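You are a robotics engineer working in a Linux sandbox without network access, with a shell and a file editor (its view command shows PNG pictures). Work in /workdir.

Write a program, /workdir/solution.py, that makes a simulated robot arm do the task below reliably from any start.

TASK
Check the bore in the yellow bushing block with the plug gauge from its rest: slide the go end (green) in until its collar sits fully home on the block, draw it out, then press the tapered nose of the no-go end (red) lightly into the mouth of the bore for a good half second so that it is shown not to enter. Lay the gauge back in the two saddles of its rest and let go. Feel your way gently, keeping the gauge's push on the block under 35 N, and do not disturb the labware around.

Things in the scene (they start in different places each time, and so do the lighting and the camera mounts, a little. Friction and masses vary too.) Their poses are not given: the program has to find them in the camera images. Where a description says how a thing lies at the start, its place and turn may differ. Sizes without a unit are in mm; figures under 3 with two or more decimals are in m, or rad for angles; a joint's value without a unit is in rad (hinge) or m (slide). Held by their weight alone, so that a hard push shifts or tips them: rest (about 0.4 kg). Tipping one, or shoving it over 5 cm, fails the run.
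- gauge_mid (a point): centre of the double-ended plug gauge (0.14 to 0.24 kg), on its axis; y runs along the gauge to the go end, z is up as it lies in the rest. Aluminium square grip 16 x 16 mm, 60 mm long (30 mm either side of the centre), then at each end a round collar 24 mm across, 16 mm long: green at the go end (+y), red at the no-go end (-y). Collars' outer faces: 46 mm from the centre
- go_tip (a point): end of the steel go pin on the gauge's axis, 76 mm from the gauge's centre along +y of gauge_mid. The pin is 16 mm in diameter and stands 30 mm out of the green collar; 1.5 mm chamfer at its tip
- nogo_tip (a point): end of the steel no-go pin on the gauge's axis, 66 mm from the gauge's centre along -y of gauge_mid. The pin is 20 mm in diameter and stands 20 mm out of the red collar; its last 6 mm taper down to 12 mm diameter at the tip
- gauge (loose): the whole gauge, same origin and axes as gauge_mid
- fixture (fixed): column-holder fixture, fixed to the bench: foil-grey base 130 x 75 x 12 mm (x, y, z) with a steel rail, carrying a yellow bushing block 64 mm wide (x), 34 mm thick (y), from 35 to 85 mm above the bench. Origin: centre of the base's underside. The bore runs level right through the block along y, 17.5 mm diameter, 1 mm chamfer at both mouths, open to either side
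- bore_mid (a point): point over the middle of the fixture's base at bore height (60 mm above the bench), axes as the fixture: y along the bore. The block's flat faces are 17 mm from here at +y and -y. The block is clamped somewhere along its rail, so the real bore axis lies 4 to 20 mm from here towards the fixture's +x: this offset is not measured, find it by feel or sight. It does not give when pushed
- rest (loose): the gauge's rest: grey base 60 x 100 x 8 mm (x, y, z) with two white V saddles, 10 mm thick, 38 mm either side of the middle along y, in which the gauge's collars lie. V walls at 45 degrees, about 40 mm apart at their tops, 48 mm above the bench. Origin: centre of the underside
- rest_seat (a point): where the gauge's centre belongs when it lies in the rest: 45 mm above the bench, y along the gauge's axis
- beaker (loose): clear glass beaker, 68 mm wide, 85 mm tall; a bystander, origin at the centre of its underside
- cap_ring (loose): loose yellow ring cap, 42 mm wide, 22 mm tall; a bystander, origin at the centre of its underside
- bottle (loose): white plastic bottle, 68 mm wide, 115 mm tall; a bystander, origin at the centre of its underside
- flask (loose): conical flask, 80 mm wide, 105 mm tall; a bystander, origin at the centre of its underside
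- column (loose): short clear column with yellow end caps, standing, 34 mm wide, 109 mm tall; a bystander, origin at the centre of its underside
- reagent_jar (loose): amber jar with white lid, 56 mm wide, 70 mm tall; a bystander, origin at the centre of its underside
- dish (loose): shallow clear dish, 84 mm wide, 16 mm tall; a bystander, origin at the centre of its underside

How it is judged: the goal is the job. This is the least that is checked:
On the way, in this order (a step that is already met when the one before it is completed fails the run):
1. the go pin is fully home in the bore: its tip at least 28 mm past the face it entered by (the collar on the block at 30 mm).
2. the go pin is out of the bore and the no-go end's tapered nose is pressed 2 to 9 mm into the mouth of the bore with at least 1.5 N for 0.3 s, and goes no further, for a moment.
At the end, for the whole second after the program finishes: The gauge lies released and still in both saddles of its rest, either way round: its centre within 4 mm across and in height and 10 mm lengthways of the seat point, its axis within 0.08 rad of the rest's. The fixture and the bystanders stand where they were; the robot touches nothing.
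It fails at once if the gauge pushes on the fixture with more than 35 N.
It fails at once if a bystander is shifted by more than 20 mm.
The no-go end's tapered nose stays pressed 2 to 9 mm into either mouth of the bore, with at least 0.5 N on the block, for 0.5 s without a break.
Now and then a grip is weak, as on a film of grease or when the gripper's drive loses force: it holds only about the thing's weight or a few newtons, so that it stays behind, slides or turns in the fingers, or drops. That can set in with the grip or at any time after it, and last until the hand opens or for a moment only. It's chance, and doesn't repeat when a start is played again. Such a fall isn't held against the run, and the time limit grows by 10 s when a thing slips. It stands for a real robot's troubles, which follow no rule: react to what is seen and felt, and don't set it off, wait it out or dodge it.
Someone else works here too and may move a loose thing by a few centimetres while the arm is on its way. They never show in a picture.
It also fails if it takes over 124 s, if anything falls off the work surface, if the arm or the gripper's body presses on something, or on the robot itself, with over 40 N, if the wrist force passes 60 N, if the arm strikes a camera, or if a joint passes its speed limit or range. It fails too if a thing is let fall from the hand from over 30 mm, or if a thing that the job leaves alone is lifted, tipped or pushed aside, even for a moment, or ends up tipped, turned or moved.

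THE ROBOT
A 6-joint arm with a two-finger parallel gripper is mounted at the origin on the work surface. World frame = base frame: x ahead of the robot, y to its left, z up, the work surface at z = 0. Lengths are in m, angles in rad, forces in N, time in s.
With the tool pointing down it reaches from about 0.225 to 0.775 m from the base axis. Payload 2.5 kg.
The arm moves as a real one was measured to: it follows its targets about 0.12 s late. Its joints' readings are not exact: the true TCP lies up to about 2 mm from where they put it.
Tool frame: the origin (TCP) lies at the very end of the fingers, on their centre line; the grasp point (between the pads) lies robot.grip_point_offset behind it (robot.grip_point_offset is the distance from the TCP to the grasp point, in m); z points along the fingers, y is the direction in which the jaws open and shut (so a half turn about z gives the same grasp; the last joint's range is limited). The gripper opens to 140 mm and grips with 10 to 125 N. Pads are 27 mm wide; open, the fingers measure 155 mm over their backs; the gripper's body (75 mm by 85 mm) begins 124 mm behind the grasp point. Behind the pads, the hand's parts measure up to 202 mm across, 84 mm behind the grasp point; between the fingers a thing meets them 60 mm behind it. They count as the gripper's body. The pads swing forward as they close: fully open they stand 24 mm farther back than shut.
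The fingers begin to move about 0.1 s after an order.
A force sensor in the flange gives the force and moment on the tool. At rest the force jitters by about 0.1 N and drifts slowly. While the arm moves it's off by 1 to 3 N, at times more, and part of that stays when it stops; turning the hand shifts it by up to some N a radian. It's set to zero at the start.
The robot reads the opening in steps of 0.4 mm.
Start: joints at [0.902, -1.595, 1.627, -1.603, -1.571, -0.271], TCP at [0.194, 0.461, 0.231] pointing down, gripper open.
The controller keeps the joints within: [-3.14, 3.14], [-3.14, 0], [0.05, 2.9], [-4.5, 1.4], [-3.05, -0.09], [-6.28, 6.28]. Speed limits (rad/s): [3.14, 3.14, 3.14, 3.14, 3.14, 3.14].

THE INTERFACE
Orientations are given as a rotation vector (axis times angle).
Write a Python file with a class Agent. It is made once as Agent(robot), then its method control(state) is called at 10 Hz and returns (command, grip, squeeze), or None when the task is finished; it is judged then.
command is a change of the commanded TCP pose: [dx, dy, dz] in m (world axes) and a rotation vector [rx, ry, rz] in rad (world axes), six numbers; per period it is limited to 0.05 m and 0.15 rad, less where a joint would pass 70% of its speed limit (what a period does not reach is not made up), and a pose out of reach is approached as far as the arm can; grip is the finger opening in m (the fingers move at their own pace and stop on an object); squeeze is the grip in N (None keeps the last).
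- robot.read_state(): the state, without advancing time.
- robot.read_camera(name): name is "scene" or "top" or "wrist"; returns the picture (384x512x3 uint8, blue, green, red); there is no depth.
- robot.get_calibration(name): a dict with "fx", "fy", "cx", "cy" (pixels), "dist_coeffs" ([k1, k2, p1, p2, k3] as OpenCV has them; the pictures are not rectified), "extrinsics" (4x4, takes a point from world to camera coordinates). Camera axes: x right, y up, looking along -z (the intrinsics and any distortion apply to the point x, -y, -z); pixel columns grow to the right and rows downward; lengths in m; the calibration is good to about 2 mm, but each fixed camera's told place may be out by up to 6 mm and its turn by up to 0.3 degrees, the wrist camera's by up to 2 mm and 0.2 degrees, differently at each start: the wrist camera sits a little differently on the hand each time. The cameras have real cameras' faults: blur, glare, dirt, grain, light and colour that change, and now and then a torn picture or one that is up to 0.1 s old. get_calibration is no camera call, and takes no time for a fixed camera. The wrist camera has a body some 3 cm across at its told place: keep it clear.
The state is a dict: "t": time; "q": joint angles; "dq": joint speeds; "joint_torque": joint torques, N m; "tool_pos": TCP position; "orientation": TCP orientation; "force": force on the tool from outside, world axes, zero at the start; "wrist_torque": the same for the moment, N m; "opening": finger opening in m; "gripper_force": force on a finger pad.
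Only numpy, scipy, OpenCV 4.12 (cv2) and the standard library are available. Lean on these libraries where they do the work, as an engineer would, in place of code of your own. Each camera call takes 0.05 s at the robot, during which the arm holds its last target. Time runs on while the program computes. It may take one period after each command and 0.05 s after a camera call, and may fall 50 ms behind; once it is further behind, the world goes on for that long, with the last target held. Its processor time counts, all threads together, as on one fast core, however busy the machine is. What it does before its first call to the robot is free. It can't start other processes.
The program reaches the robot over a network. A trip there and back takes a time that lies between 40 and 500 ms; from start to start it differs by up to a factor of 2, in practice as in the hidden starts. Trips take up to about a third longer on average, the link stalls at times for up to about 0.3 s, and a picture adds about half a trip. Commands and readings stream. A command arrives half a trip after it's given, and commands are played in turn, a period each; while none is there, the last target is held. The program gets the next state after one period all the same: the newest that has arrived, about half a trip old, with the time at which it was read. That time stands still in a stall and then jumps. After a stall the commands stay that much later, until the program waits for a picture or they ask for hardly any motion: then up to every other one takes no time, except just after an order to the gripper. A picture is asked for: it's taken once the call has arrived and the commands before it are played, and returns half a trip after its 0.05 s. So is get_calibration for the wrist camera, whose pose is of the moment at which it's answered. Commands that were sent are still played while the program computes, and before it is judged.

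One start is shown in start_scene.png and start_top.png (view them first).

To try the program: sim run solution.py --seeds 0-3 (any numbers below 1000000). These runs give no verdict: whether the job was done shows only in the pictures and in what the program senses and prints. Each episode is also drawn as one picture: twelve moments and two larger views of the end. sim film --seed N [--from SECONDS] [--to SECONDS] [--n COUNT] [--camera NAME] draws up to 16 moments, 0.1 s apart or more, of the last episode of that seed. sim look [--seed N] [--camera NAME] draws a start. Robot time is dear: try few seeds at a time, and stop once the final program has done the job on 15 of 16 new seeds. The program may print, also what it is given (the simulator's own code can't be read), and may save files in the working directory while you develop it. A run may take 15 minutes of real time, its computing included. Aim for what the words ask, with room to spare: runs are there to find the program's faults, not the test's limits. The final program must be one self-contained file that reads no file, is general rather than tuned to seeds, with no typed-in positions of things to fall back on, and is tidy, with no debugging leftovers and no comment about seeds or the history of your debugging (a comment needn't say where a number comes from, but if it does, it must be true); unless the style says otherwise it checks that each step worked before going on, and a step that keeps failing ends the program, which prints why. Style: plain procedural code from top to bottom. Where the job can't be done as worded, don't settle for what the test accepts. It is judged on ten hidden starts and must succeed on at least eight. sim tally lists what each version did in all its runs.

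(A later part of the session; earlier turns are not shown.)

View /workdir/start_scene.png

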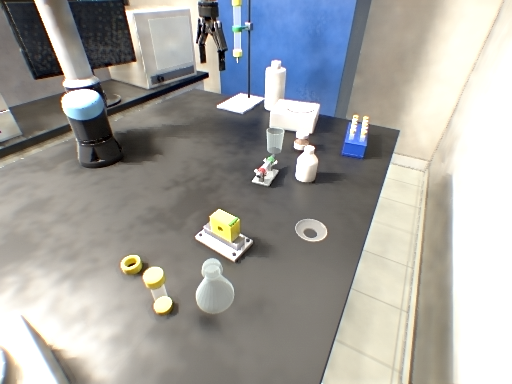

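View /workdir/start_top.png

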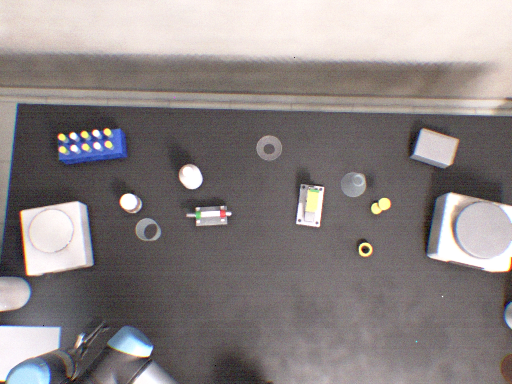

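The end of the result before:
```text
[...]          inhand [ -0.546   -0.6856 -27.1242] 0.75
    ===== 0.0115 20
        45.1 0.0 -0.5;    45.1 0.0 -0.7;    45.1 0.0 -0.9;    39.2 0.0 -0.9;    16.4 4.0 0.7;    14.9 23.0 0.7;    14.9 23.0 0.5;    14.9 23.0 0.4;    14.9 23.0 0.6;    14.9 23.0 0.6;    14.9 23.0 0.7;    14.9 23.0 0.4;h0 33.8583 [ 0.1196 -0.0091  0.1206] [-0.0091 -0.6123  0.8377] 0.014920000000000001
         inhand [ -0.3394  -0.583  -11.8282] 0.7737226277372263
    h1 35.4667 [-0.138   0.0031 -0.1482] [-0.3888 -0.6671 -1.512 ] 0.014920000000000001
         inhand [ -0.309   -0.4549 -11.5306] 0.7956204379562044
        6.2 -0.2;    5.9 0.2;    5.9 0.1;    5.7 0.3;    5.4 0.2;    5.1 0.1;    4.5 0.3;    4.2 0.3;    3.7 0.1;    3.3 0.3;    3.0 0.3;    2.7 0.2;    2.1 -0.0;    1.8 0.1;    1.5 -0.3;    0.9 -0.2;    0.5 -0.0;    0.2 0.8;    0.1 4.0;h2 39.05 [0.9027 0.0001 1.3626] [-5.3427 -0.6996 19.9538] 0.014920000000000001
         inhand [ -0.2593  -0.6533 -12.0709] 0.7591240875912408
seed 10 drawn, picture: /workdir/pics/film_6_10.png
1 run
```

```bash
cd /workdir; cat > solution.py <<'E'
"""Check a bore with a double-ended plug gauge and lay the gauge back in its rest.

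The fixed cameras say roughly where things are, the wrist camera measures them, and the
last millimetres are felt. The job is a script of generators: each yield is one command.

A pose is [x, y, z, yaw, pitch] of a frame whose y runs along the gauge or the bore and
whose z is up. The hand's pose is that of its TCP, with y towards the wrist camera.
"""
from types import SimpleNamespace

import cv2
import numpy as np
from scipy.ndimage import label, map_coordinates
from scipy.optimize import least_squares
from scipy.spatial.transform import Rotation

MM = 0.001

# The parts
BORE_Z, BLOCK_TOP_Z, SEAT_Z, LYING_Z = 60 * MM, 85 * MM, 45 * MM, 12 * MM
FACE_Y, COLLAR_Y, GO_TIP_Y, NOGO_TIP_Y = 17 * MM, 38 * MM, 76 * MM, 66 * MM
GO_LENGTH = 30 * MM
NOGO_SEAT = 5.1 * MM        # depth at which the taper meets the bore's chamfer

# The robot and its motions
REACH = (0.225, 0.775)
TOOL_DOWN = Rotation.from_matrix([[0, 1, 0], [1, 0, 0], [0, 0, -1]])
TRAVEL_Z = 0.125            # fingertips clear the tallest labware
SURVEY_Z = 0.16
OPEN, NARROW = 45 * MM, 34 * MM
DEEP, SHALLOW = 26 * MM, 10 * MM    # fingertips below the gauge's axis
STANDOFF = 6 * MM           # pin tip to block face before feeling forward
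SEARCH = np.array([(0, 0), (0, 3), (0, -3), (3, 0), (-3, 0)]) * MM      # across, up
LAST_RETRY_TIME = 108.0

arm = SimpleNamespace(robot=None, state=None, target=None, turn=None, home=None,
                      grip=OPEN, squeeze=20.0, camera=None, grasp=None)
bench = SimpleNamespace(block=None, views=None, lane=None, rest=None)


class Setback(Exception):
    """A step failed; the gauge is gripped afresh and the step is tried again."""


class GiveUp(Exception):
    """The job cannot go on."""


# ---------------------------------------------------------------- geometry

def box(xs, ys, zs):
    return np.array([(x, y, z) for x in xs for y in ys for z in zs]) * MM


def collar(ys):
    angles = np.linspace(0, 2 * np.pi, 24, endpoint=False)
    return np.array([(12 * np.cos(a), y, 12 * np.sin(a)) for a in angles for y in ys]) * MM


def saddle_wall(side, middle):
    section = ((0, -17), (20, 3), (24, -1), (0, -25))
    return np.array([(side * x, middle + y, z) for x, z in section for y in (-5, 5)]) * MM


# Models: convex parts, each with the colour in which it stands out. The block's origin
# is the middle of the bore, the rest's is the seat point.
BLOCK = [("block", box((-32, 32), (-17, 17), (-25, 25)))]
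GAUGE = [("green", collar((30, 46))), ("red", collar((-46, -30)))]
REST = [("grey", box((-30, 30), (-50, 50), (-37,)))]
REST += [("grey", saddle_wall(side, middle)) for side in (-1, 1) for middle in (-38, 38)]


def turn_of(pose):
    return Rotation.from_euler("ZX", pose[3:5])


def to_world(pose, points):
    return turn_of(pose).apply(points) + pose[:3]


def to_local(pose, points):
    return turn_of(pose).inv().apply(points - pose[:3])


def shifted(pose, x=0.0, y=0.0, z=0.0, yaw=0.0):
    """The pose moved along its own axes, then turned about the vertical."""
    return np.append(to_world(pose, [x, y, z]), pose[3:] + [yaw, 0])


def level_at(pose, height):
    return np.array([pose[0], pose[1], height, pose[3], 0.0])


def wrap(angle, period=2 * np.pi):
    return (angle + period / 2) % period - period / 2


def is_near(pose, other, distance, angle):
    return np.hypot(*(pose - other)[:2]) < distance and abs(wrap(pose[3] - other[3])) < angle


def gauge_between(green, red):
    axis = green - red
    angles = [np.arctan2(-axis[0], axis[1]), np.arctan2(axis[2], np.hypot(*axis[:2]))]
    return np.append((green + red) / 2, angles)


# ---------------------------------------------------------------- pictures

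def make_shot(image, calibration, camera_to_world):
    """Colour maps of a picture with the bench's tint taken out, and its camera."""
    image = cv2.medianBlur(image, 3).astype(np.float32)
    tint = np.median(image[96:288:4, 128:384:4], axis=(0, 1))
    b, g, r = cv2.split(image - (tint - tint.mean()))
    maps = {"yellow": np.minimum(r, g) - b,
            "block": g - b,     # the yellow block together with its green tag
            "green": g - np.maximum(r, b),
            "red": r - np.maximum(g, b),
            "grey": 60 * np.log(image.mean(axis=2) + 10)}
    matrix = np.array([[calibration["fx"], 0, calibration["cx"]],
                       [0, calibration["fy"], calibration["cy"]], [0, 0, 1]])
    return SimpleNamespace(
        maps={name: cv2.GaussianBlur(level, (0, 0), 0.9) for name, level in maps.items()},
        matrix=matrix, distortion=np.asarray(calibration["dist_coeffs"], float),
        axes=camera_to_world[:3, :3] * [1, -1, -1], eye=camera_to_world[:3, 3])


def fixed_shot(name):
    calibration = arm.robot.get_calibration(name)
    return make_shot(arm.robot.read_camera(name), calibration,
                     np.linalg.inv(calibration["extrinsics"]))


def tool_to_world(state):
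    matrix = np.eye(4)
    matrix[:3, :3] = Rotation.from_rotvec(state["orientation"]).as_matrix()
    matrix[:3, 3] = state["tool_pos"]
    return matrix


def wrist_shot():
    """A wrist picture; the arm must be at rest."""
    image = arm.robot.read_camera("wrist")
    arm.state = arm.robot.read_state()
    return make_shot(image, arm.camera.calibration, tool_to_world(arm.state) @ arm.camera.mount)


def project(shot, points):
    seen = (np.reshape(points, (-1, 3)) - shot.eye) @ shot.axes
    return cv2.projectPoints(seen, np.zeros(3), np.zeros(3), shot.matrix, shot.distortion)[0][:, 0]


def on_plane(shot, pixel, height):
    flat = cv2.undistortPoints(np.array([[pixel]], float), shot.matrix, shot.distortion)[0, 0]
    ray = shot.axes @ np.append(flat, 1)
    return shot.eye + ray * (height - shot.eye[2]) / ray[2]


def sample(level, pixels, outside=0.0):
    return map_coordinates(level, (pixels[..., 1], pixels[..., 0]), order=1, cval=outside)


def blobs(shot, colour, height, sizes):
    """Patches of a colour within reach whose size, at that height, lies in a range."""
    level = shot.maps[colour]
    unseen = level.copy()
    flags = 8 | cv2.FLOODFILL_FIXED_RANGE | cv2.FLOODFILL_MASK_ONLY | 1 << 8
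    found = []
    for _ in range(30):
        _, peak, _, pixel = cv2.minMaxLoc(unseen)
        if peak < 8 or len(found) == 6:
            break
        mask = cv2.floodFill(level, None, pixel, 0, 0.6 * peak, 255, flags)[2][1:-1, 1:-1]
        fresh = unseen[mask > 0].min() > 0
        unseen[cv2.dilate(mask, np.ones((5, 5))) > 0] = 0
        moments = cv2.moments(mask, True)
        pixel = np.array([moments["m10"], moments["m01"]]) / moments["m00"]
        centre = on_plane(shot, pixel, height)
        size = np.sqrt(moments["m00"]) * ((centre - shot.eye) @ shot.axes[:, 2]) / shot.matrix[0, 0]
        in_reach = centre[0] > 0 and REACH[0] < np.hypot(*centre[:2]) < REACH[1] + 0.03
        if fresh and in_reach and sizes[0] < size < sizes[1]:
            found.append(SimpleNamespace(centre=centre, pixel=pixel, peak=peak, size=size, mask=mask))
    return found


def outline_edges(shot, colour, corners, pose, span):
    """Where the colour falls off within span pixels of a convex part's outline."""
    pixels = project(shot, to_world(pose, corners))
    ring = cv2.convexHull(pixels.astype(np.float32), returnPoints=False)[:, 0]
    ring = np.append(ring, ring[0])
    sides = np.diff(pixels[ring], axis=0)
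    along = np.append(0, np.cumsum(np.hypot(*sides.T)))
    marks = np.arange(0.5, along[-1], 2.0)
    points = np.column_stack([np.interp(marks, along, column) for column in corners[ring].T])
    sides = sides[np.searchsorted(along, marks) - 1]
    normals = sides[:, ::-1] * [1, -1] / np.hypot(*sides.T)[:, None]
    starts = project(shot, to_world(pose, points))

    steps = np.arange(-span - 1, span + 1.1, 0.5)
    profile = sample(shot.maps[colour], starts[:, None] + steps[:, None] * normals[:, None], np.nan)
    drop = np.nan_to_num(profile[:, :-4] - profile[:, 4:])
    steepest = drop.max(axis=1)
    beside = np.abs(np.arange(drop.shape[1]) - drop.argmax(axis=1)[:, None]) <= 4
    weight = np.clip(drop - 0.5 * steepest[:, None], 0, None) * beside + 1e-9
    seen = starts + (weight @ steps[2:-2] / weight.sum(axis=1))[:, None] * normals
    good = steepest > max(0.25 * np.percentile(steepest, 80), 2.0)
    return SimpleNamespace(shot=shot, points=points[good], normals=normals[good],
                           seen=seen[good], count=len(marks))


def fit(shots, model, pose, upright=True):
    """Fit a model's outlines to pictures. An upright model keeps its height and pitch.

    Returns the pose and the share of the outline that matches."""
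    scale = np.array([0.01, 0.01, 0, 0.2, 0] if upright else [0.01, 0.01, 0.01, 0.2, 0.2])

    def misses(x, edges):
        """Pixel errors, with x[5] the blur's swelling of outlines, then a weak prior."""
        trial = pose + x[:5] * scale
        errors = [np.sum((project(e.shot, to_world(trial, e.points)) - e.seen) * e.normals, axis=1)
                  + x[5] for e in edges if len(e.points)]
        return np.concatenate(errors + [x])

    x = np.zeros(6)
    for span, loss in ((8, "soft_l1"), (5, "soft_l1"), (3, "cauchy")):
        edges = [outline_edges(shot, colour, corners, pose + x[:5] * scale, span)
                 for shot in shots for colour, corners in model]
        x = least_squares(misses, x, args=(edges,), loss=loss, f_scale=0.5, max_nfev=10).x
    match = np.sum(np.abs(misses(x, edges)[:-6]) < 1.2) / sum(e.count for e in edges)
    return pose + x[:5] * scale, match


def block_patches(shot):
    """Yellow patches that could be the block, the likeliest first."""
    found = blobs(shot, "yellow", (BORE_Z + BLOCK_TOP_Z) / 2, (34 * MM, 80 * MM))
    return sorted(found, key=lambda blob: -blob.size ** 2 * min(blob.peak, 60))


def see_block(shot):
    """The block's pose in a wrist picture from above, or None."""
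    for blob in block_patches(shot)[:2]:
        outline = cv2.convexHull(cv2.findNonZero(blob.mask))[:, 0]
        top = np.array([on_plane(shot, pixel, BLOCK_TOP_Z)[:2] for pixel in outline], np.float32)
        centre, (width, length), angle = cv2.minAreaRect(top)
        yaw = wrap(np.radians(angle + 90 * (length > width)), np.pi)
        pose, match = fit([shot], BLOCK, np.array([*centre, BORE_Z, yaw, 0]))
        if match > 0.65:
            return pose
    return None


def is_block_tag(shot, green):
    if bench.block is None:
        return False
    x, y, _ = np.abs(to_local(bench.block, on_plane(shot, green.pixel, BLOCK_TOP_Z)))
    return 20 * MM < x < 38 * MM and y < 10 * MM


def collar_pairs(shot):
    """Green and red patches spaced like the gauge's collars, the likeliest first."""
    sizes = (8 * MM, 32 * MM)
    reds = blobs(shot, "red", SEAT_Z, sizes)
    pairs = []
    for green in blobs(shot, "green", SEAT_Z, sizes):
        for red in reds:
            error = abs(np.linalg.norm(green.centre - red.centre) / (2 * COLLAR_Y) - 1)
            if error < 0.3 and not is_block_tag(shot, green):
                pairs.append(SimpleNamespace(
                    green=green, red=red, pose=gauge_between(green.centre, red.centre),
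                    score=min(green.peak, red.peak) * (1 - 2 * error)))
    return sorted(pairs, key=lambda pair: -pair.score)


def triangulate(shots, pixels):
    def misses(point):
        return np.concatenate([project(shot, point)[0] - pixel for shot, pixel in zip(shots, pixels)])
    return least_squares(misses, on_plane(shots[0], pixels[0], SEAT_Z)).x


def match_rest(shot, pose, reach):
    """The rest's rough pose within reach pixels of a pose, by matching drawings of it."""
    picture = cv2.copyMakeBorder(shot.maps["grey"], *[200] * 4, cv2.BORDER_REPLICATE)
    picture = picture - cv2.GaussianBlur(picture, (0, 0), 6)
    centre = project(shot, pose[:3])[0]
    half = 72
    left, top = np.clip(np.rint(centre).astype(int), 0, (511, 383)) + 200 - half - reach
    window = picture[top:top + 2 * (half + reach), left:left + 2 * (half + reach)]
    best_score, best = -1.0, pose
    for turn in np.arange(-0.42, 0.43, 0.07):
        trial = shifted(pose, yaw=turn)
        drawing = np.zeros((2 * half, 2 * half), np.float32)
        for index, (_, corners) in enumerate(REST):
            pixels = project(shot, to_world(trial, corners)) - centre + half
            hull = cv2.convexHull(np.rint(pixels).astype(np.int32))
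            cv2.fillConvexPoly(drawing, hull, 1.0 if index else 0.4)
        drawing = cv2.GaussianBlur(drawing, (0, 0), 2) - cv2.GaussianBlur(drawing, (0, 0), 6)
        _, score, _, corner = cv2.minMaxLoc(cv2.matchTemplate(window, drawing, cv2.TM_CCOEFF_NORMED))
        if score > best_score:
            pixel = np.add(corner, (left, top)) + half - 200
            best_score, best = score, np.append(on_plane(shot, pixel, SEAT_Z), trial[3:])
    return best


def see_rest(shot, guess):
    """The empty rest's pose in a wrist picture, or None."""
    pose = match_rest(shot, match_rest(shot, guess, 70), 12)
    pose, match = fit([shot], REST, pose)
    return pose if match > 0.45 else None


def collars_in_hand(shot, pose):
    """Where the green and red collars show along the y axis of a pose, or None."""
    ys = np.arange(-90, 90, 0.25)
    strip = project(shot, to_world(pose, box((-3, 0, 3), ys, (0,)))).reshape(3, -1, 2)
    places = []
    for colour in ("green", "red"):
        profile = sample(shot.maps[colour], strip).mean(axis=0)
        runs, _ = label(profile > 0.5 * profile.max())
        run = ys[runs == runs[profile.argmax()]]
        if profile.max() < 8 or not 6 < np.ptp(run) < 32:
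            return None
        places.append(run.mean() * MM)
    return np.array(places)


def lane_clutter(lane):
    """Length in mm of the edges of tall things, other than the rest, before a bore mouth.

    The two survey views are laid over each other just above the bench. Edges of flat
    things and shadows then coincide, and those of tall things do not."""
    xs, ys = np.arange(-50, 51, 2), np.arange(-216, -49, 2)
    points = to_world(lane, box(xs, ys, (-50,)))
    steepness, outside_rest = [], []
    for shot in bench.views:
        pixels = project(shot, points).reshape(len(xs), len(ys), 2)
        grey = shot.maps["grey"]
        slope = np.hypot(cv2.Sobel(grey, cv2.CV_32F, 1, 0), cv2.Sobel(grey, cv2.CV_32F, 0, 1)) / 8
        steepness.append(sample(slope, pixels))
        free = np.ones_like(grey)
        around_rest = project(shot, to_world(bench.rest, box((-38, 38), (-75, 85), (-45, 15))))
        cv2.fillConvexPoly(free, cv2.convexHull(around_rest.astype(np.int32)), 0)
        outside_rest.append(sample(free, pixels))
    weight = np.interp(np.abs(xs), (28, 50), (1, 0))[:, None]
    clutter = 0.0
    for own, other, free in zip(steepness, steepness[::-1], outside_rest):
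        tall = (own > 2.0) & (cv2.dilate(other, np.ones((5, 3))) < 0.4 * own)
        clutter += np.sum(tall * free * weight)
    return clutter / 2


def rest_in_lane(lane):
    saddles = to_world(bench.rest, box((-25, 0, 25), (-43, 43), (0,)))
    x, y, _ = to_local(lane, saddles).T
    return bool(np.any((np.abs(x) < 35 * MM) & (y < 0) & (y > -190 * MM)))


# ---------------------------------------------------------------- motions

def command(target):
    """One period: go to a hand pose. Notices at once when the gauge has dropped."""
    turn = turn_of(target) * TOOL_DOWN
    change = np.append(target[:3] - arm.target[:3], (turn * arm.turn.inv()).as_rotvec())
    arm.target, arm.turn = target, turn
    yield change, arm.grip, arm.squeeze
    if arm.grasp is not None and arm.state["opening"] < 7 * MM:
        arm.grasp = None
        raise Setback("the gauge dropped from the fingers")


def wait(periods):
    for _ in range(periods):
        yield from command(arm.target)


def settle():
    """Wait until the arm is seen to stand at its target."""
    for _ in range(20):
        yield from wait(1)
        error = np.linalg.norm(arm.state["tool_pos"] - arm.target[:3])
        if error < 0.6 * MM and np.abs(arm.state["dq"]).max() < 0.015:
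            return
    if error > 5 * MM:
        arm.target = np.append(arm.state["tool_pos"], arm.target[3:])
        arm.turn = Rotation.from_rotvec(arm.state["orientation"])
        raise Setback("the arm could not reach its target")


def move(goal, speed=0.3, stop=True):
    """Move smoothly along a line, stopping if the hand bumps into something."""
    start = arm.target
    goal = np.array(goal)
    goal[3] = start[3] + wrap(goal[3] - start[3])
    if abs(goal[3]) > 1.3 * np.pi:      # stay well within the last joint's range
        goal[3] = wrap(goal[3])
    distance, angle = np.linalg.norm((goal - start)[:3]), np.linalg.norm((goal - start)[3:])
    seconds = max(1.5 * distance / speed, 1.5 * angle / 1.4, np.sqrt(6 * distance / 1.0))
    force_limit = max(20.0, np.linalg.norm(arm.state["force"]) + 10)
    for share in np.linspace(0, 1, int(np.ceil(seconds * 10)) + 2)[1:]:
        yield from command(start + (goal - start) * share ** 2 * (3 - 2 * share))
        if np.linalg.norm(arm.state["force"]) > force_limit:
            yield from command(np.append(arm.state["tool_pos"], arm.target[3:]))
            raise Setback("the hand bumped into something")
    if stop:
        yield from settle()


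def travel(goal):
    """Go up, across and down to a hand pose."""
    height = max(TRAVEL_Z, goal[2])
    if arm.target[2] < TRAVEL_Z - MM:
        yield from move(np.array([*arm.target[:2], TRAVEL_Z, *arm.target[3:]]), stop=False)
    if goal[2] < height:
        yield from move(np.array([*goal[:2], height, *goal[3:]]), stop=False)
    yield from move(goal, 0.15 if goal[2] < height else 0.35)


def feel(direction, distance, push, hold, lead):
    """Advance, giving way sideways, until a push has been held still for a time.

    The target is never more than lead(progress) ahead of the measured position, which
    bounds the force however late the readings come. Returns the progress, and whether
    the push was held before the distance ran out."""
    origin, tare = arm.state["tool_pos"].copy(), arm.state["force"].copy()
    deadline = arm.state["t"] + 6 + distance / (2 * MM)
    held_since = held_at = None
    while True:
        now, force = arm.state["t"], arm.state["force"] - tare
        progress = (arm.state["tool_pos"] - origin) @ direction
        resistance = -force @ direction
        if resistance < 0.75 * push:
            held_since = None
        elif held_since is None or abs(progress - held_at) > 0.3 * MM:
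            held_since, held_at = now, progress
        elif now - held_since >= hold:
            return progress, True
        if progress > distance or now > deadline:
            return progress, False

        ahead = (arm.target[:3] - origin) @ direction - progress
        if resistance < push:
            step = np.clip(lead(progress) - ahead, 0.05 * MM, lead(progress) / 4)
        else:
            step = -0.1 * MM if resistance > 2 * push else 0.0
        sideways = force + resistance * direction
        size = np.linalg.norm(sideways) + 1e-9
        give = np.clip(0.025 * MM * (size - 1.5), 0, 0.12 * MM) * sideways / size
        yield from command(arm.target + np.append(step * direction + give, [0, 0]))


def open_hand(width):
    arm.grasp, arm.grip = None, width
    for _ in range(15):
        if abs(arm.state["opening"] - width) < 2 * MM:
            return
        yield from wait(1)


# ---------------------------------------------------------------- finding things

def view_block(guess, side):
    """Look down on the block with the picture's long side along the bore."""
    yield from travel(level_at(shifted(guess, x=side * 43 * MM, yaw=side * np.pi / 2), SURVEY_Z))
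    for _ in range(2):
        shot = wrist_shot()
        pose = see_block(shot)
        if pose is not None:
            return shot, pose
    return shot, None


def measure_block(guess):
    """Measure the block from two opposite turns of the hand.

    The two results differ by twice the wrist camera's mounting error, which is corrected."""
    shot, pose = yield from view_block(guess, -1)
    if pose is not None and not is_near(pose, guess, 25 * MM, 0.35):
        shot, pose = yield from view_block(pose, -1)
    if pose is None:
        return False
    turn = arm.turn.as_matrix()[:2, :2]
    other_shot, other = yield from view_block(pose, 1)
    if other is None:
        return False
    other[3] = pose[3] + wrap(other[3] - pose[3], np.pi)
    if not is_near(pose, other, 12 * MM, 0.04):
        return False
    error = np.linalg.solve(turn - arm.turn.as_matrix()[:2, :2], (pose - other)[:2])
    arm.camera.mount[:2, 3] -= error
    bench.block = (pose + other) / 2
    bench.block[:2] -= (turn + arm.turn.as_matrix()[:2, :2]) @ error / 2
    bench.views = [shot, other_shot]
    return True


def find_block(shots):
    patches = [block_patches(shot) for shot in shots]
    for rank in range(2):
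        for found in patches:
            if rank < len(found):
                if (yield from measure_block(np.append(found[rank].centre, [0, 0]))):
                    return
    raise GiveUp("the yellow block was not found")


def gauge_guess(shots, tried=()):
    """The likeliest pose of the gauge in the fixed cameras' pictures, or None."""
    pairs = [pair for shot in shots for pair in collar_pairs(shot)
             if not any(is_near(pair.pose, pose, 20 * MM, 0.4) for pose in tried)]
    return max(pairs, key=lambda pair: pair.score).pose if pairs else None


def measure_gauge(guess):
    """The gauge's full pose from two wrist views near a guess, or None."""
    for _ in range(4):
        shots, pairs = [], []
        for across in (30 * MM, -30 * MM):
            yield from travel(shifted(level_at(guess, TRAVEL_Z), x=across, y=-50 * MM))
            shots.append(wrist_shot())
            pairs += collar_pairs(shots[-1])[:1]
        if not pairs:
            return None
        if len(pairs) == 2:
            green = triangulate(shots, [pair.green.pixel for pair in pairs])
            red = triangulate(shots, [pair.red.pixel for pair in pairs])
            pose, match = fit(shots, GAUGE, gauge_between(green, red), upright=False)
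            spacing = np.linalg.norm(green - red) / (2 * COLLAR_Y)
            if (match > 0.5 and abs(spacing - 1) < 0.06 and LYING_Z - 8 * MM < pose[2] < 0.11
                    and is_near(pose, guess, 35 * MM, 0.5)):
                return pose
        guess = pairs[-1].pose
    return None


def find_gauge(guess):
    """Look for the gauge near a guess, then where the fixed cameras see it."""
    tried = []
    for _ in range(4):
        if guess is None:
            yield from travel(arm.home)
            guess = gauge_guess([fixed_shot("scene"), fixed_shot("top")], tried)
            tried += [] if guess is None else [guess]
        if guess is not None:
            pose = yield from measure_gauge(guess)
            if pose is not None:
                return pose
        guess = None
    raise GiveUp("the gauge was not found")


def is_seated(gauge):
    """Whether the gauge lies level at the seat's height, and at the rest if that is known."""
    if abs(gauge[2] - SEAT_Z) > 7 * MM or abs(gauge[4]) > 0.08:
        return False
    if bench.rest is None:
        return True
    across, along, _ = np.abs(to_local(bench.rest, gauge[:3]))
    return across < 5 * MM and along < 7 * MM and abs(wrap(gauge[3] - bench.rest[3], np.pi)) < 0.07


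def find_rest():
    """Look past the held gauge for the rest, which may have been moved."""
    side = 1
    for _ in range(4):
        yield from travel(shifted(level_at(bench.rest, TRAVEL_Z), x=side * 70 * MM, y=-55 * MM))
        pose = see_rest(wrist_shot(), bench.rest)
        if pose is None:
            side = -side
            continue
        steady = is_near(pose, bench.rest, 10 * MM, 0.1)
        bench.rest = pose
        if steady:
            return
    print("the rest was not seen clearly; feeling for it where it was last seen")


def choose_lane():
    """Pick the clearer mouth of the bore. The lane's y points into that mouth."""
    lanes = [bench.block, shifted(bench.block, yaw=np.pi)]
    bench.lane = min(lanes, key=lambda lane: lane_clutter(lane) + 25 * rest_in_lane(lane))


# ---------------------------------------------------------------- handling the gauge

def close_on_gauge(depth):
    """Grip, and note how the gauge looks in the hand."""
    arm.grip = 0.0
    arm.squeeze = np.interp(depth, (SHALLOW, DEEP), (20, 40))   # more would splay the pads
    for _ in range(15):
        yield from wait(1)
        if arm.state["gripper_force"] > 0.7 * arm.squeeze:
            break
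    yield from wait(2)
    if not 10 * MM < arm.state["opening"] < 26 * MM:
        raise Setback("the fingers did not close on the gauge")
    collars = collars_in_hand(wrist_shot(), shifted(arm.target, z=depth))
    if collars is None:
        raise Setback("the gauge is not seen in the fingers")
    arm.grasp = SimpleNamespace(depth=depth, collars=collars, disturbed=False)


def pick_from_rest(gauge):
    """Take a last close look at the seated gauge and grip it between the saddles."""
    for _ in range(3):
        above = level_at(gauge, SEAT_Z + 35 * MM)
        yield from travel(above)
        shot = wrist_shot()
        fits = [fit([shot], GAUGE, pair.pose) for pair in collar_pairs(shot)[:2]]
        gauge, match = max(fits, key=lambda found: found[1], default=(gauge, 0))
        if match > 0.5 and is_near(gauge, above, 8 * MM, 0.1):
            break
    else:
        raise Setback("the gauge is not where it was seen")
    bench.rest = gauge
    choose_lane()
    depth = SHALLOW if rest_in_lane(bench.lane) else DEEP
    yield from move(level_at(gauge, above[2]), stop=False)
    yield from move(shifted(gauge, z=-depth), 0.1)
    yield from close_on_gauge(depth)


def pick_stray(gauge):
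    """Feel down beside a gauge that lies out of its rest, and grip it."""
    if bench.rest is None:
        bench.rest = level_at(gauge, SEAT_Z)
    gauge = np.array([*gauge[:2], max(gauge[2], LYING_Z), gauge[3], np.clip(gauge[4], -0.6, 0.6)])
    by_rest = np.hypot(*(gauge - bench.rest)[:2]) < 0.085
    clearance = max(14 * MM, 52 * MM - gauge[2] if by_rest else 0)
    yield from open_hand(NARROW)
    yield from travel(shifted(gauge, z=clearance))
    down = turn_of(gauge).apply([0, 0, -1])
    progress, _ = yield from feel(down, clearance + 7 * MM, 4.0, 0.0, lambda _: 2 * MM)
    depth = progress - clearance
    if depth < 2 * MM:
        raise Setback("something keeps the fingers from the gauge")
    yield from move(shifted(arm.target, z=(arm.target[:3] - arm.state["tool_pos"]) @ down + MM))
    yield from close_on_gauge(-to_local(gauge, arm.target[:3])[2])
    arm.grasp.disturbed = True
    from_block = to_local(bench.block, to_world(gauge, [[0, GO_TIP_Y, 0], [0, 0, 0]]))
    if np.all(np.abs(from_block[0]) < (12 * MM, FACE_Y + 3 * MM, 12 * MM)):     # pin in the bore
        yield from move(shifted(arm.target, y=-GO_LENGTH - STANDOFF), 0.02)


def measure_slip():
    """How far the gauge has slid (along, up) in the fingers since the grip, or None.

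    A turn in the fingers shows as a change of height."""
    shot = wrist_shot()
    pose = shifted(arm.target, z=arm.grasp.depth)
    collars = collars_in_hand(shot, pose)
    if collars is None:
        return None
    _, eye_y, eye_z = to_local(pose, shot.eye)
    shrink = np.ptp(arm.grasp.collars) / max(collars[0] - collars[1], 10 * MM)
    along = eye_y + (collars.mean() - eye_y) * shrink - arm.grasp.collars.mean()
    return np.array([along, eye_z * (1 - shrink)])


def check_grip(tolerance=4 * MM):
    for _ in range(2):
        slip = measure_slip()
        if arm.state["gripper_force"] < 0.4 * arm.squeeze:
            raise Setback("the grip has lost its force")
        if slip is not None and abs(slip[0]) < 2 * MM and abs(slip[1]) < tolerance:
            return
    raise Setback("the gauge slipped in the fingers")


def probe_bore(name, tip, yaw, seat, tolerance, hold):
    """Feel one end of the gauge into the bore until it stops at its seat's depth."""
    inward = turn_of(bench.lane).apply([0, 1, 0])

    def lead(progress):
        inside = 5 * MM < progress - STANDOFF < seat - 4 * MM
        return 2.5 * MM if inside else 1.4 * MM

    for attempt, (across, up) in enumerate(SEARCH):
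        start = shifted(bench.lane, across, -FACE_Y - STANDOFF - tip, up - arm.grasp.depth, yaw)
        if attempt == 0:
            yield from travel(level_at(start, TRAVEL_Z))
            check_grip()
        yield from move(start, 0.15)
        check_grip(2 * MM if attempt else 4 * MM)
        progress, held = yield from feel(inward, STANDOFF + seat + tolerance, 6.0, hold, lead)
        depth = progress - STANDOFF
        reached = to_local(bench.lane, arm.state["tool_pos"])
        print(f"{name}: {'stopped' if held else 'met no stop'} at a depth of {depth / MM:.1f} mm")

        back = (start - arm.target)[:3] @ inward * inward
        yield from move(arm.target + np.append(back, [0, 0]), 0.04)
        check_grip()
        if not held:
            raise Setback(f"the {name} met no stop")
        if abs(depth - seat) < tolerance:
            bench.lane = shifted(bench.lane, x=reached[0], z=reached[2] + arm.grasp.depth)
            return
    raise Setback(f"the {name} did not find the bore")


def try_go_end():
    yield from probe_bore("go end", GO_TIP_Y, 0.0, GO_LENGTH, 2.5 * MM, 0.5)


def try_nogo_end():
    yield from probe_bore("no-go end", NOGO_TIP_Y, np.pi, NOGO_SEAT, 2.5 * MM, 1.0)


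def clear_bore():
    """After a setback at the block, draw back far enough to lift even a slipped gauge."""
    if bench.lane is None or arm.target[2] > BLOCK_TOP_Z:
        return
    across, along, _ = to_local(bench.lane, arm.target[:3])
    clear = -FACE_Y - GO_TIP_Y - 20 * MM
    if abs(across) < 10 * MM and clear < along < 0:
        back = turn_of(bench.lane).apply([0, clear - along, 0])
        yield from move(arm.target + np.append(back, [0, 0]), 0.04)


def lay_back():
    """Set the gauge down in the saddles, the way round that it was found, and let go."""
    yield from find_rest()
    slip = measure_slip()
    along, up = (0.0, -25 * MM) if slip is None else np.clip(slip, -0.03, 0.03)
    crooked = arm.grasp.disturbed or abs(up) > 2.5 * MM
    clearance = 6 * MM + 1.2 * abs(up) if crooked else 4 * MM
    seat = shifted(bench.rest, y=-np.clip(along, -17 * MM, 17 * MM), z=-arm.grasp.depth)
    yield from travel(shifted(seat, z=clearance))
    if crooked:
        arm.squeeze = 10.0      # lets the saddles level the gauge in the fingers
    distance = clearance + min(5 * MM + max(up, 0), seat[2] - 11 * MM)
    yield from feel(np.array([0, 0, -1.0]), distance, 8.0 if crooked else 3.5, 0.2,
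                    lambda _: 1.4 * MM if crooked else 0.8 * MM)
    yield from move(np.append(arm.state["tool_pos"], arm.target[3:]), stop=False)
    yield from open_hand(OPEN)


# ---------------------------------------------------------------- the job

def do_job():
    shots = [fixed_shot("scene"), fixed_shot("top")]
    yield from find_block(shots)
    guess = gauge_guess(shots)

    checks = [try_go_end, try_nogo_end]
    for _ in range(10):
        try:
            if arm.grasp is not None:
                yield from clear_bore()
                yield from lay_back()
                guess = bench.rest
            yield from open_hand(OPEN)
            guess = gauge = yield from find_gauge(guess)
            seated = is_seated(gauge)
            if seated and not checks:
                print("done: the go end went home, the no-go end did not enter, the gauge is back")
                return
            if arm.state["t"] > LAST_RETRY_TIME:
                raise GiveUp("no time is left for another try")
            if not seated:
                yield from pick_stray(gauge)
                continue
            yield from pick_from_rest(gauge)
            while checks:
                yield from checks[0]()
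                checks.pop(0)
        except Setback as setback:
            print(f"{arm.state['t']:.1f} s: {setback}")
            if arm.grasp is None:
                guess = np.append(arm.state["tool_pos"], arm.target[3:])
    raise GiveUp("the steps keep failing")


def script():
    try:
        yield from do_job()
    except (GiveUp, Setback) as reason:
        print(f"stopping: {reason}")


class Agent:
    def __init__(self, robot):
        calibration = robot.get_calibration("wrist")
        state = robot.read_state()
        mount = np.linalg.inv(calibration["extrinsics"] @ tool_to_world(state))
        turn = Rotation.from_rotvec(state["orientation"])
        yaw = (turn * TOOL_DOWN.inv()).as_euler("ZXY")[0]
        arm.robot, arm.state, arm.turn = robot, state, turn
        arm.target = arm.home = np.append(state["tool_pos"], [yaw, 0])
        arm.camera = SimpleNamespace(calibration=calibration, mount=mount)
        self.script = script()

    def control(self, state):
        arm.state = state
        return next(self.script, None)
E
cat > hooks.py <<'E'

# ---- dev hooks
import pickle as _pk, os as _os, inspect as _ins, time as _time
np.set_printoptions(precision=4,suppress=True,linewidth=200)
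_D={'shots':[],'log':[]}
def _wrap(name,show=lambda a,r:r):
    f=globals()[name]
    if _ins.isgeneratorfunction(f):
        def g(*a,**k):
            r=yield from f(*a,**k); print('   %.1f %s'%(arm.state['t'],name),show(a,r)); return r
    else:
        def g(*a,**k):
            r=f(*a,**k); print('   %.1f %s'%(arm.state['t'],name),show(a,r)); return r
    globals()[name]=g
_ms=make_shot
def make_shot(image,cal,T):
    st=_ins.currentframe().f_back.f_back.f_code.co_name
    _D['shots'].append(('%s %.1f'%(st,arm.state['t']),image,cal,T.copy(),arm.target.copy(),None if bench.rest is None else bench.rest.copy(),None if bench.block is None else bench.block.copy())); return _ms(image,cal,T)
_wrap('fit',lambda a,r:('B' if a[1] is BLOCK else 'G' if a[1] is GAUGE else 'R',r[0],round(float(r[1]),2)))
_wrap('measure_slip',lambda a,r:None if r is None else ((r*1e3).round(1),round(arm.state['opening']*1e3,1),round(arm.state['gripper_force'])))
_wrap('lane_clutter',lambda a,r:(round(r),rest_in_lane(a[0])))
_fl=feel
def feel(d,*a):
    i=len(_D['log']); f0=arm.state['force'].copy(); p0=arm.target.copy(); t0=arm.state['t']
    r=yield from _fl(d,*a)
    F=np.array([l[0]['force']-f0 for l in _D['log'][i:]]); ax=-F@d; lat=np.linalg.norm(F+ax[:,None]*d,axis=1)
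    print('   %.1f feel %.1fs prog %.1f %s peak ax %.1f lat %.1f end %.1f moved'%(arm.state['t'],arm.state['t']-t0,r[0]*1e3,r[1],ax.max(),lat.max(),ax[-1]),(to_local(p0,arm.target[:3])*1e3).round(1)); return r
_A=Agent
class Agent(_A):
    def control(self,state):
        _D['log'].append((state,arm.target.copy()))
        r=super().control(state)
        if r is not None and 'inject' in globals(): r=inject(state,r)
        if r is None:
            n='data/r_%.0f_%.0f.pkl'%tuple(bench.block[:2]*1e3) if bench.block is not None else 'data/r_fail.pkl'
            _pk.dump(_D,open(n,'wb')); print(n)
        return r
E
cat solution.py hooks.py > dev.py; sim run dev.py --seeds 18
```

```text
seed 18: stopped at 124.01 s: out of time (124.01 s, 0.97 s of it while the program computed)
  peaks (forces smoothed over 0.04 s; joint_speed as a share of its limit): {'wrist_N': 22.89, 'joint_speed': 0.42}
  printed:
       4.5 fit ('B', array([ 0.6637,  0.1197,  0.06  , -0.207 ,  0.    ]), 0.86)
       8.8 fit ('B', array([ 0.6663,  0.1213,  0.06  , -0.2014,  0.    ]), 0.99)
       13.2 fit ('G', array([ 0.4355,  0.1253,  0.0495, -0.0058, -0.102 ]), 0.96)
       21.2 feel 5.5s prog 21.2 False peak ax 0.2 lat 1.0 end -1.1 moved [  0.    0.  -22.8]
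       25.8 fit ('R', array([ 0.4359,  0.1258,  0.045 , -0.0042,  0.    ]), 0.83)
       26.3 measure_slip (array([-0.1, -0.4]), 14.5, 22)
       30.6 feel 2.0s prog 2.8 True peak ax 10.0 lat 2.1 end 10.0 moved [ 0.   0.  -3.6]
       35.5 fit ('G', array([ 0.4369,  0.126 ,  0.0497, -0.0071, -0.0853]), 0.94)
       43.5 feel 5.5s prog 21.0 False peak ax 0.3 lat 1.5 end -0.1 moved [ -0.   -0.  -22.6]
       48.0 fit ('R', array([ 0.4374,  0.1248,  0.045 , -0.0034,  0.    ]), 0.85)
       48.5 measure_slip (array([-0.7, -1.4]), 14.5, 22)
       52.9 feel 2.1s prog 3.3 True peak ax 8.5 lat 1.7 end 8.5 moved [ 0.   0.  -4.4]
       57.6 fit ('G', array([ 0.4382,  0.1255,  0.0501, -0.0049, -0.0874]), 0.99)
       65.9 feel 5.6s prog 21.0 False peak ax 0.5 lat 0.9 end -0.5 moved [  0.   -0.  -22.4]
       70.5 fit ('R', array([ 0.4386,  0.1241,  0.045 , -0.0014,  0.    ]), 0.85)
       71.0 measure_slip (array([-0.3, -0.7]), 14.5, 22)
       75.2 feel 1.9s prog 2.7 True peak ax 12.3 lat 2.2 end 12.3 moved [-0.   0.  -3.4]
       80.1 fit ('G', array([ 0.4396,  0.1244,  0.0495, -0.0066, -0.0909]), 0.97)
       88.4 feel 5.8s prog 21.3 False peak ax 0.4 lat 1.3 end 0.1 moved [  0.    0.  -22.9]
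       93.0 fit ('R', array([ 0.4401,  0.1232,  0.045 , -0.004 ,  0.    ]), 0.85)
       93.5 measure_slip (array([-0.5, -1.4]), 14.5, 22)
       98.0 feel 2.2s prog 3.5 True peak ax 8.0 lat 2.7 end 8.0 moved [ 0.   0.3 -4.6]
       102.9 fit ('G', array([ 0.4409,  0.124 ,  0.05  , -0.0069, -0.0928]), 0.98)
       111.0 feel 5.5s prog 21.2 False peak ax 0.2 lat 1.1 end -0.2 moved [  0.   -0.  -22.8]
       115.6 fit ('R', array([ 0.4413,  0.1226,  0.045 , -0.0031,  0.    ]), 0.84)
       116.1 measure_slip (array([-0.3, -0.7]), 14.5, 22)
       120.3 feel 2.0s prog 2.7 True peak ax 10.5 lat 1.7 end 10.5 moved [ 0.   0.  -3.6]
seed 18 drawn, picture: /workdir/pics/film_7_18.png
1 run
```

```bash
cd /workdir; sed -i "s/        if r is None:\$/        if state['t']>globals().get('STOP',122): r=None\n        if r is None:/" hooks.py; cat > short.py <<'E'
def is_seated(g):
    bench.rest=g; choose_lane(); raise GiveUp('short')
E
cat solution.py hooks.py short.py > dev.py; sim run dev.py --seeds 16,18,21,24,27
```

```text
seed 16: ran (15.54 s, 0.1 s of it while the program computed)
  peaks (forces smoothed over 0.04 s; joint_speed as a share of its limit): {'wrist_N': 1.37, 'joint_speed': 0.42}
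  printed:
       4.9 fit ('B', array([ 0.7247,  0.0846,  0.06  , -0.0739,  0.    ]), 0.99)
       9.3 fit ('B', array([ 0.7273,  0.0856,  0.06  , -0.0718,  0.    ]), 0.99)
       14.1 fit ('G', array([ 0.514 ,  0.006 ,  0.05  , -0.2221, -0.0397]), 1.0)
       14.1 lane_clutter (0, False)
       14.1 lane_clutter (4, False)
    stopping: short
    data/r_726_85.pkl
seed 18: ran (14.7 s, 0.17 s of it while the program computed)
  peaks (forces smoothed over 0.04 s; joint_speed as a share of its limit): {'wrist_N': 2.91, 'joint_speed': 0.42}
  printed:
       4.5 fit ('B', array([ 0.6637,  0.1197,  0.06  , -0.207 ,  0.    ]), 0.86)
       8.8 fit ('B', array([ 0.6663,  0.1213,  0.06  , -0.2014,  0.    ]), 0.99)
       13.2 fit ('G', array([ 0.4355,  0.1252,  0.0492, -0.006 , -0.1035]), 0.97)
       13.2 lane_clutter (4, False)
       13.2 lane_clutter (186, False)
    stopping: short
    data/r_665_121.pkl
seed 21: ran (13.92 s, 0.08 s of it while the program computed)
  peaks (forces smoothed over 0.04 s; joint_speed as a share of its limit): {'wrist_N': 1.44, 'joint_speed': 0.42}
  printed:
       4.4 fit ('B', array([ 0.7011,  0.0355,  0.06  , -0.1951,  0.    ]), 1.0)
       8.5 fit ('B', array([ 0.6993,  0.0378,  0.06  , -0.1947,  0.    ]), 1.0)
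       12.4 fit ('G', array([ 0.4887, -0.0461,  0.0486,  0.2386, -0.0871]), 0.97)
       12.4 lane_clutter (3, False)
       12.4 lane_clutter (2, False)
    stopping: short
    data/r_700_37.pkl
seed 24: ran (15.39 s)
  peaks (forces smoothed over 0.04 s; joint_speed as a share of its limit): {'wrist_N': 1.57, 'joint_speed': 0.27}
  printed:
    stopping: the yellow block was not found
    data/r_fail.pkl
seed 27: ran (20.52 s, 0.19 s of it while the program computed)
  peaks (forces smoothed over 0.04 s; joint_speed as a share of its limit): {'wrist_N': 0.66, 'joint_speed': 0.42}
  printed:
       5.3 fit ('B', array([ 0.5966, -0.0217,  0.06  , -0.0793,  0.    ]), 0.82)
       9.0 fit ('B', array([ 0.5981, -0.0215,  0.06  , -0.0813,  0.    ]), 0.82)
       14.1 fit ('B', array([ 0.599 , -0.0173,  0.06  , -0.0738,  0.    ]), 0.82)
       19.0 fit ('G', array([ 0.5657, -0.2259,  0.0482, -0.0938, -0.07  ]), 0.88)
       19.0 lane_clutter (0, True)
       19.0 lane_clutter (0, False)
    stopping: short
    data/r_598_-19.pkl
seed 16 drawn, picture: /workdir/pics/film_12_16.png
seed 18 drawn, picture: /workdir/pics/film_12_18.png
seed 21 drawn, picture: /workdir/pics/film_12_21.png
seed 24 drawn, picture: /workdir/pics/film_12_24.png
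seed 27 drawn, picture: /workdir/pics/film_12_27.png
5 run
```

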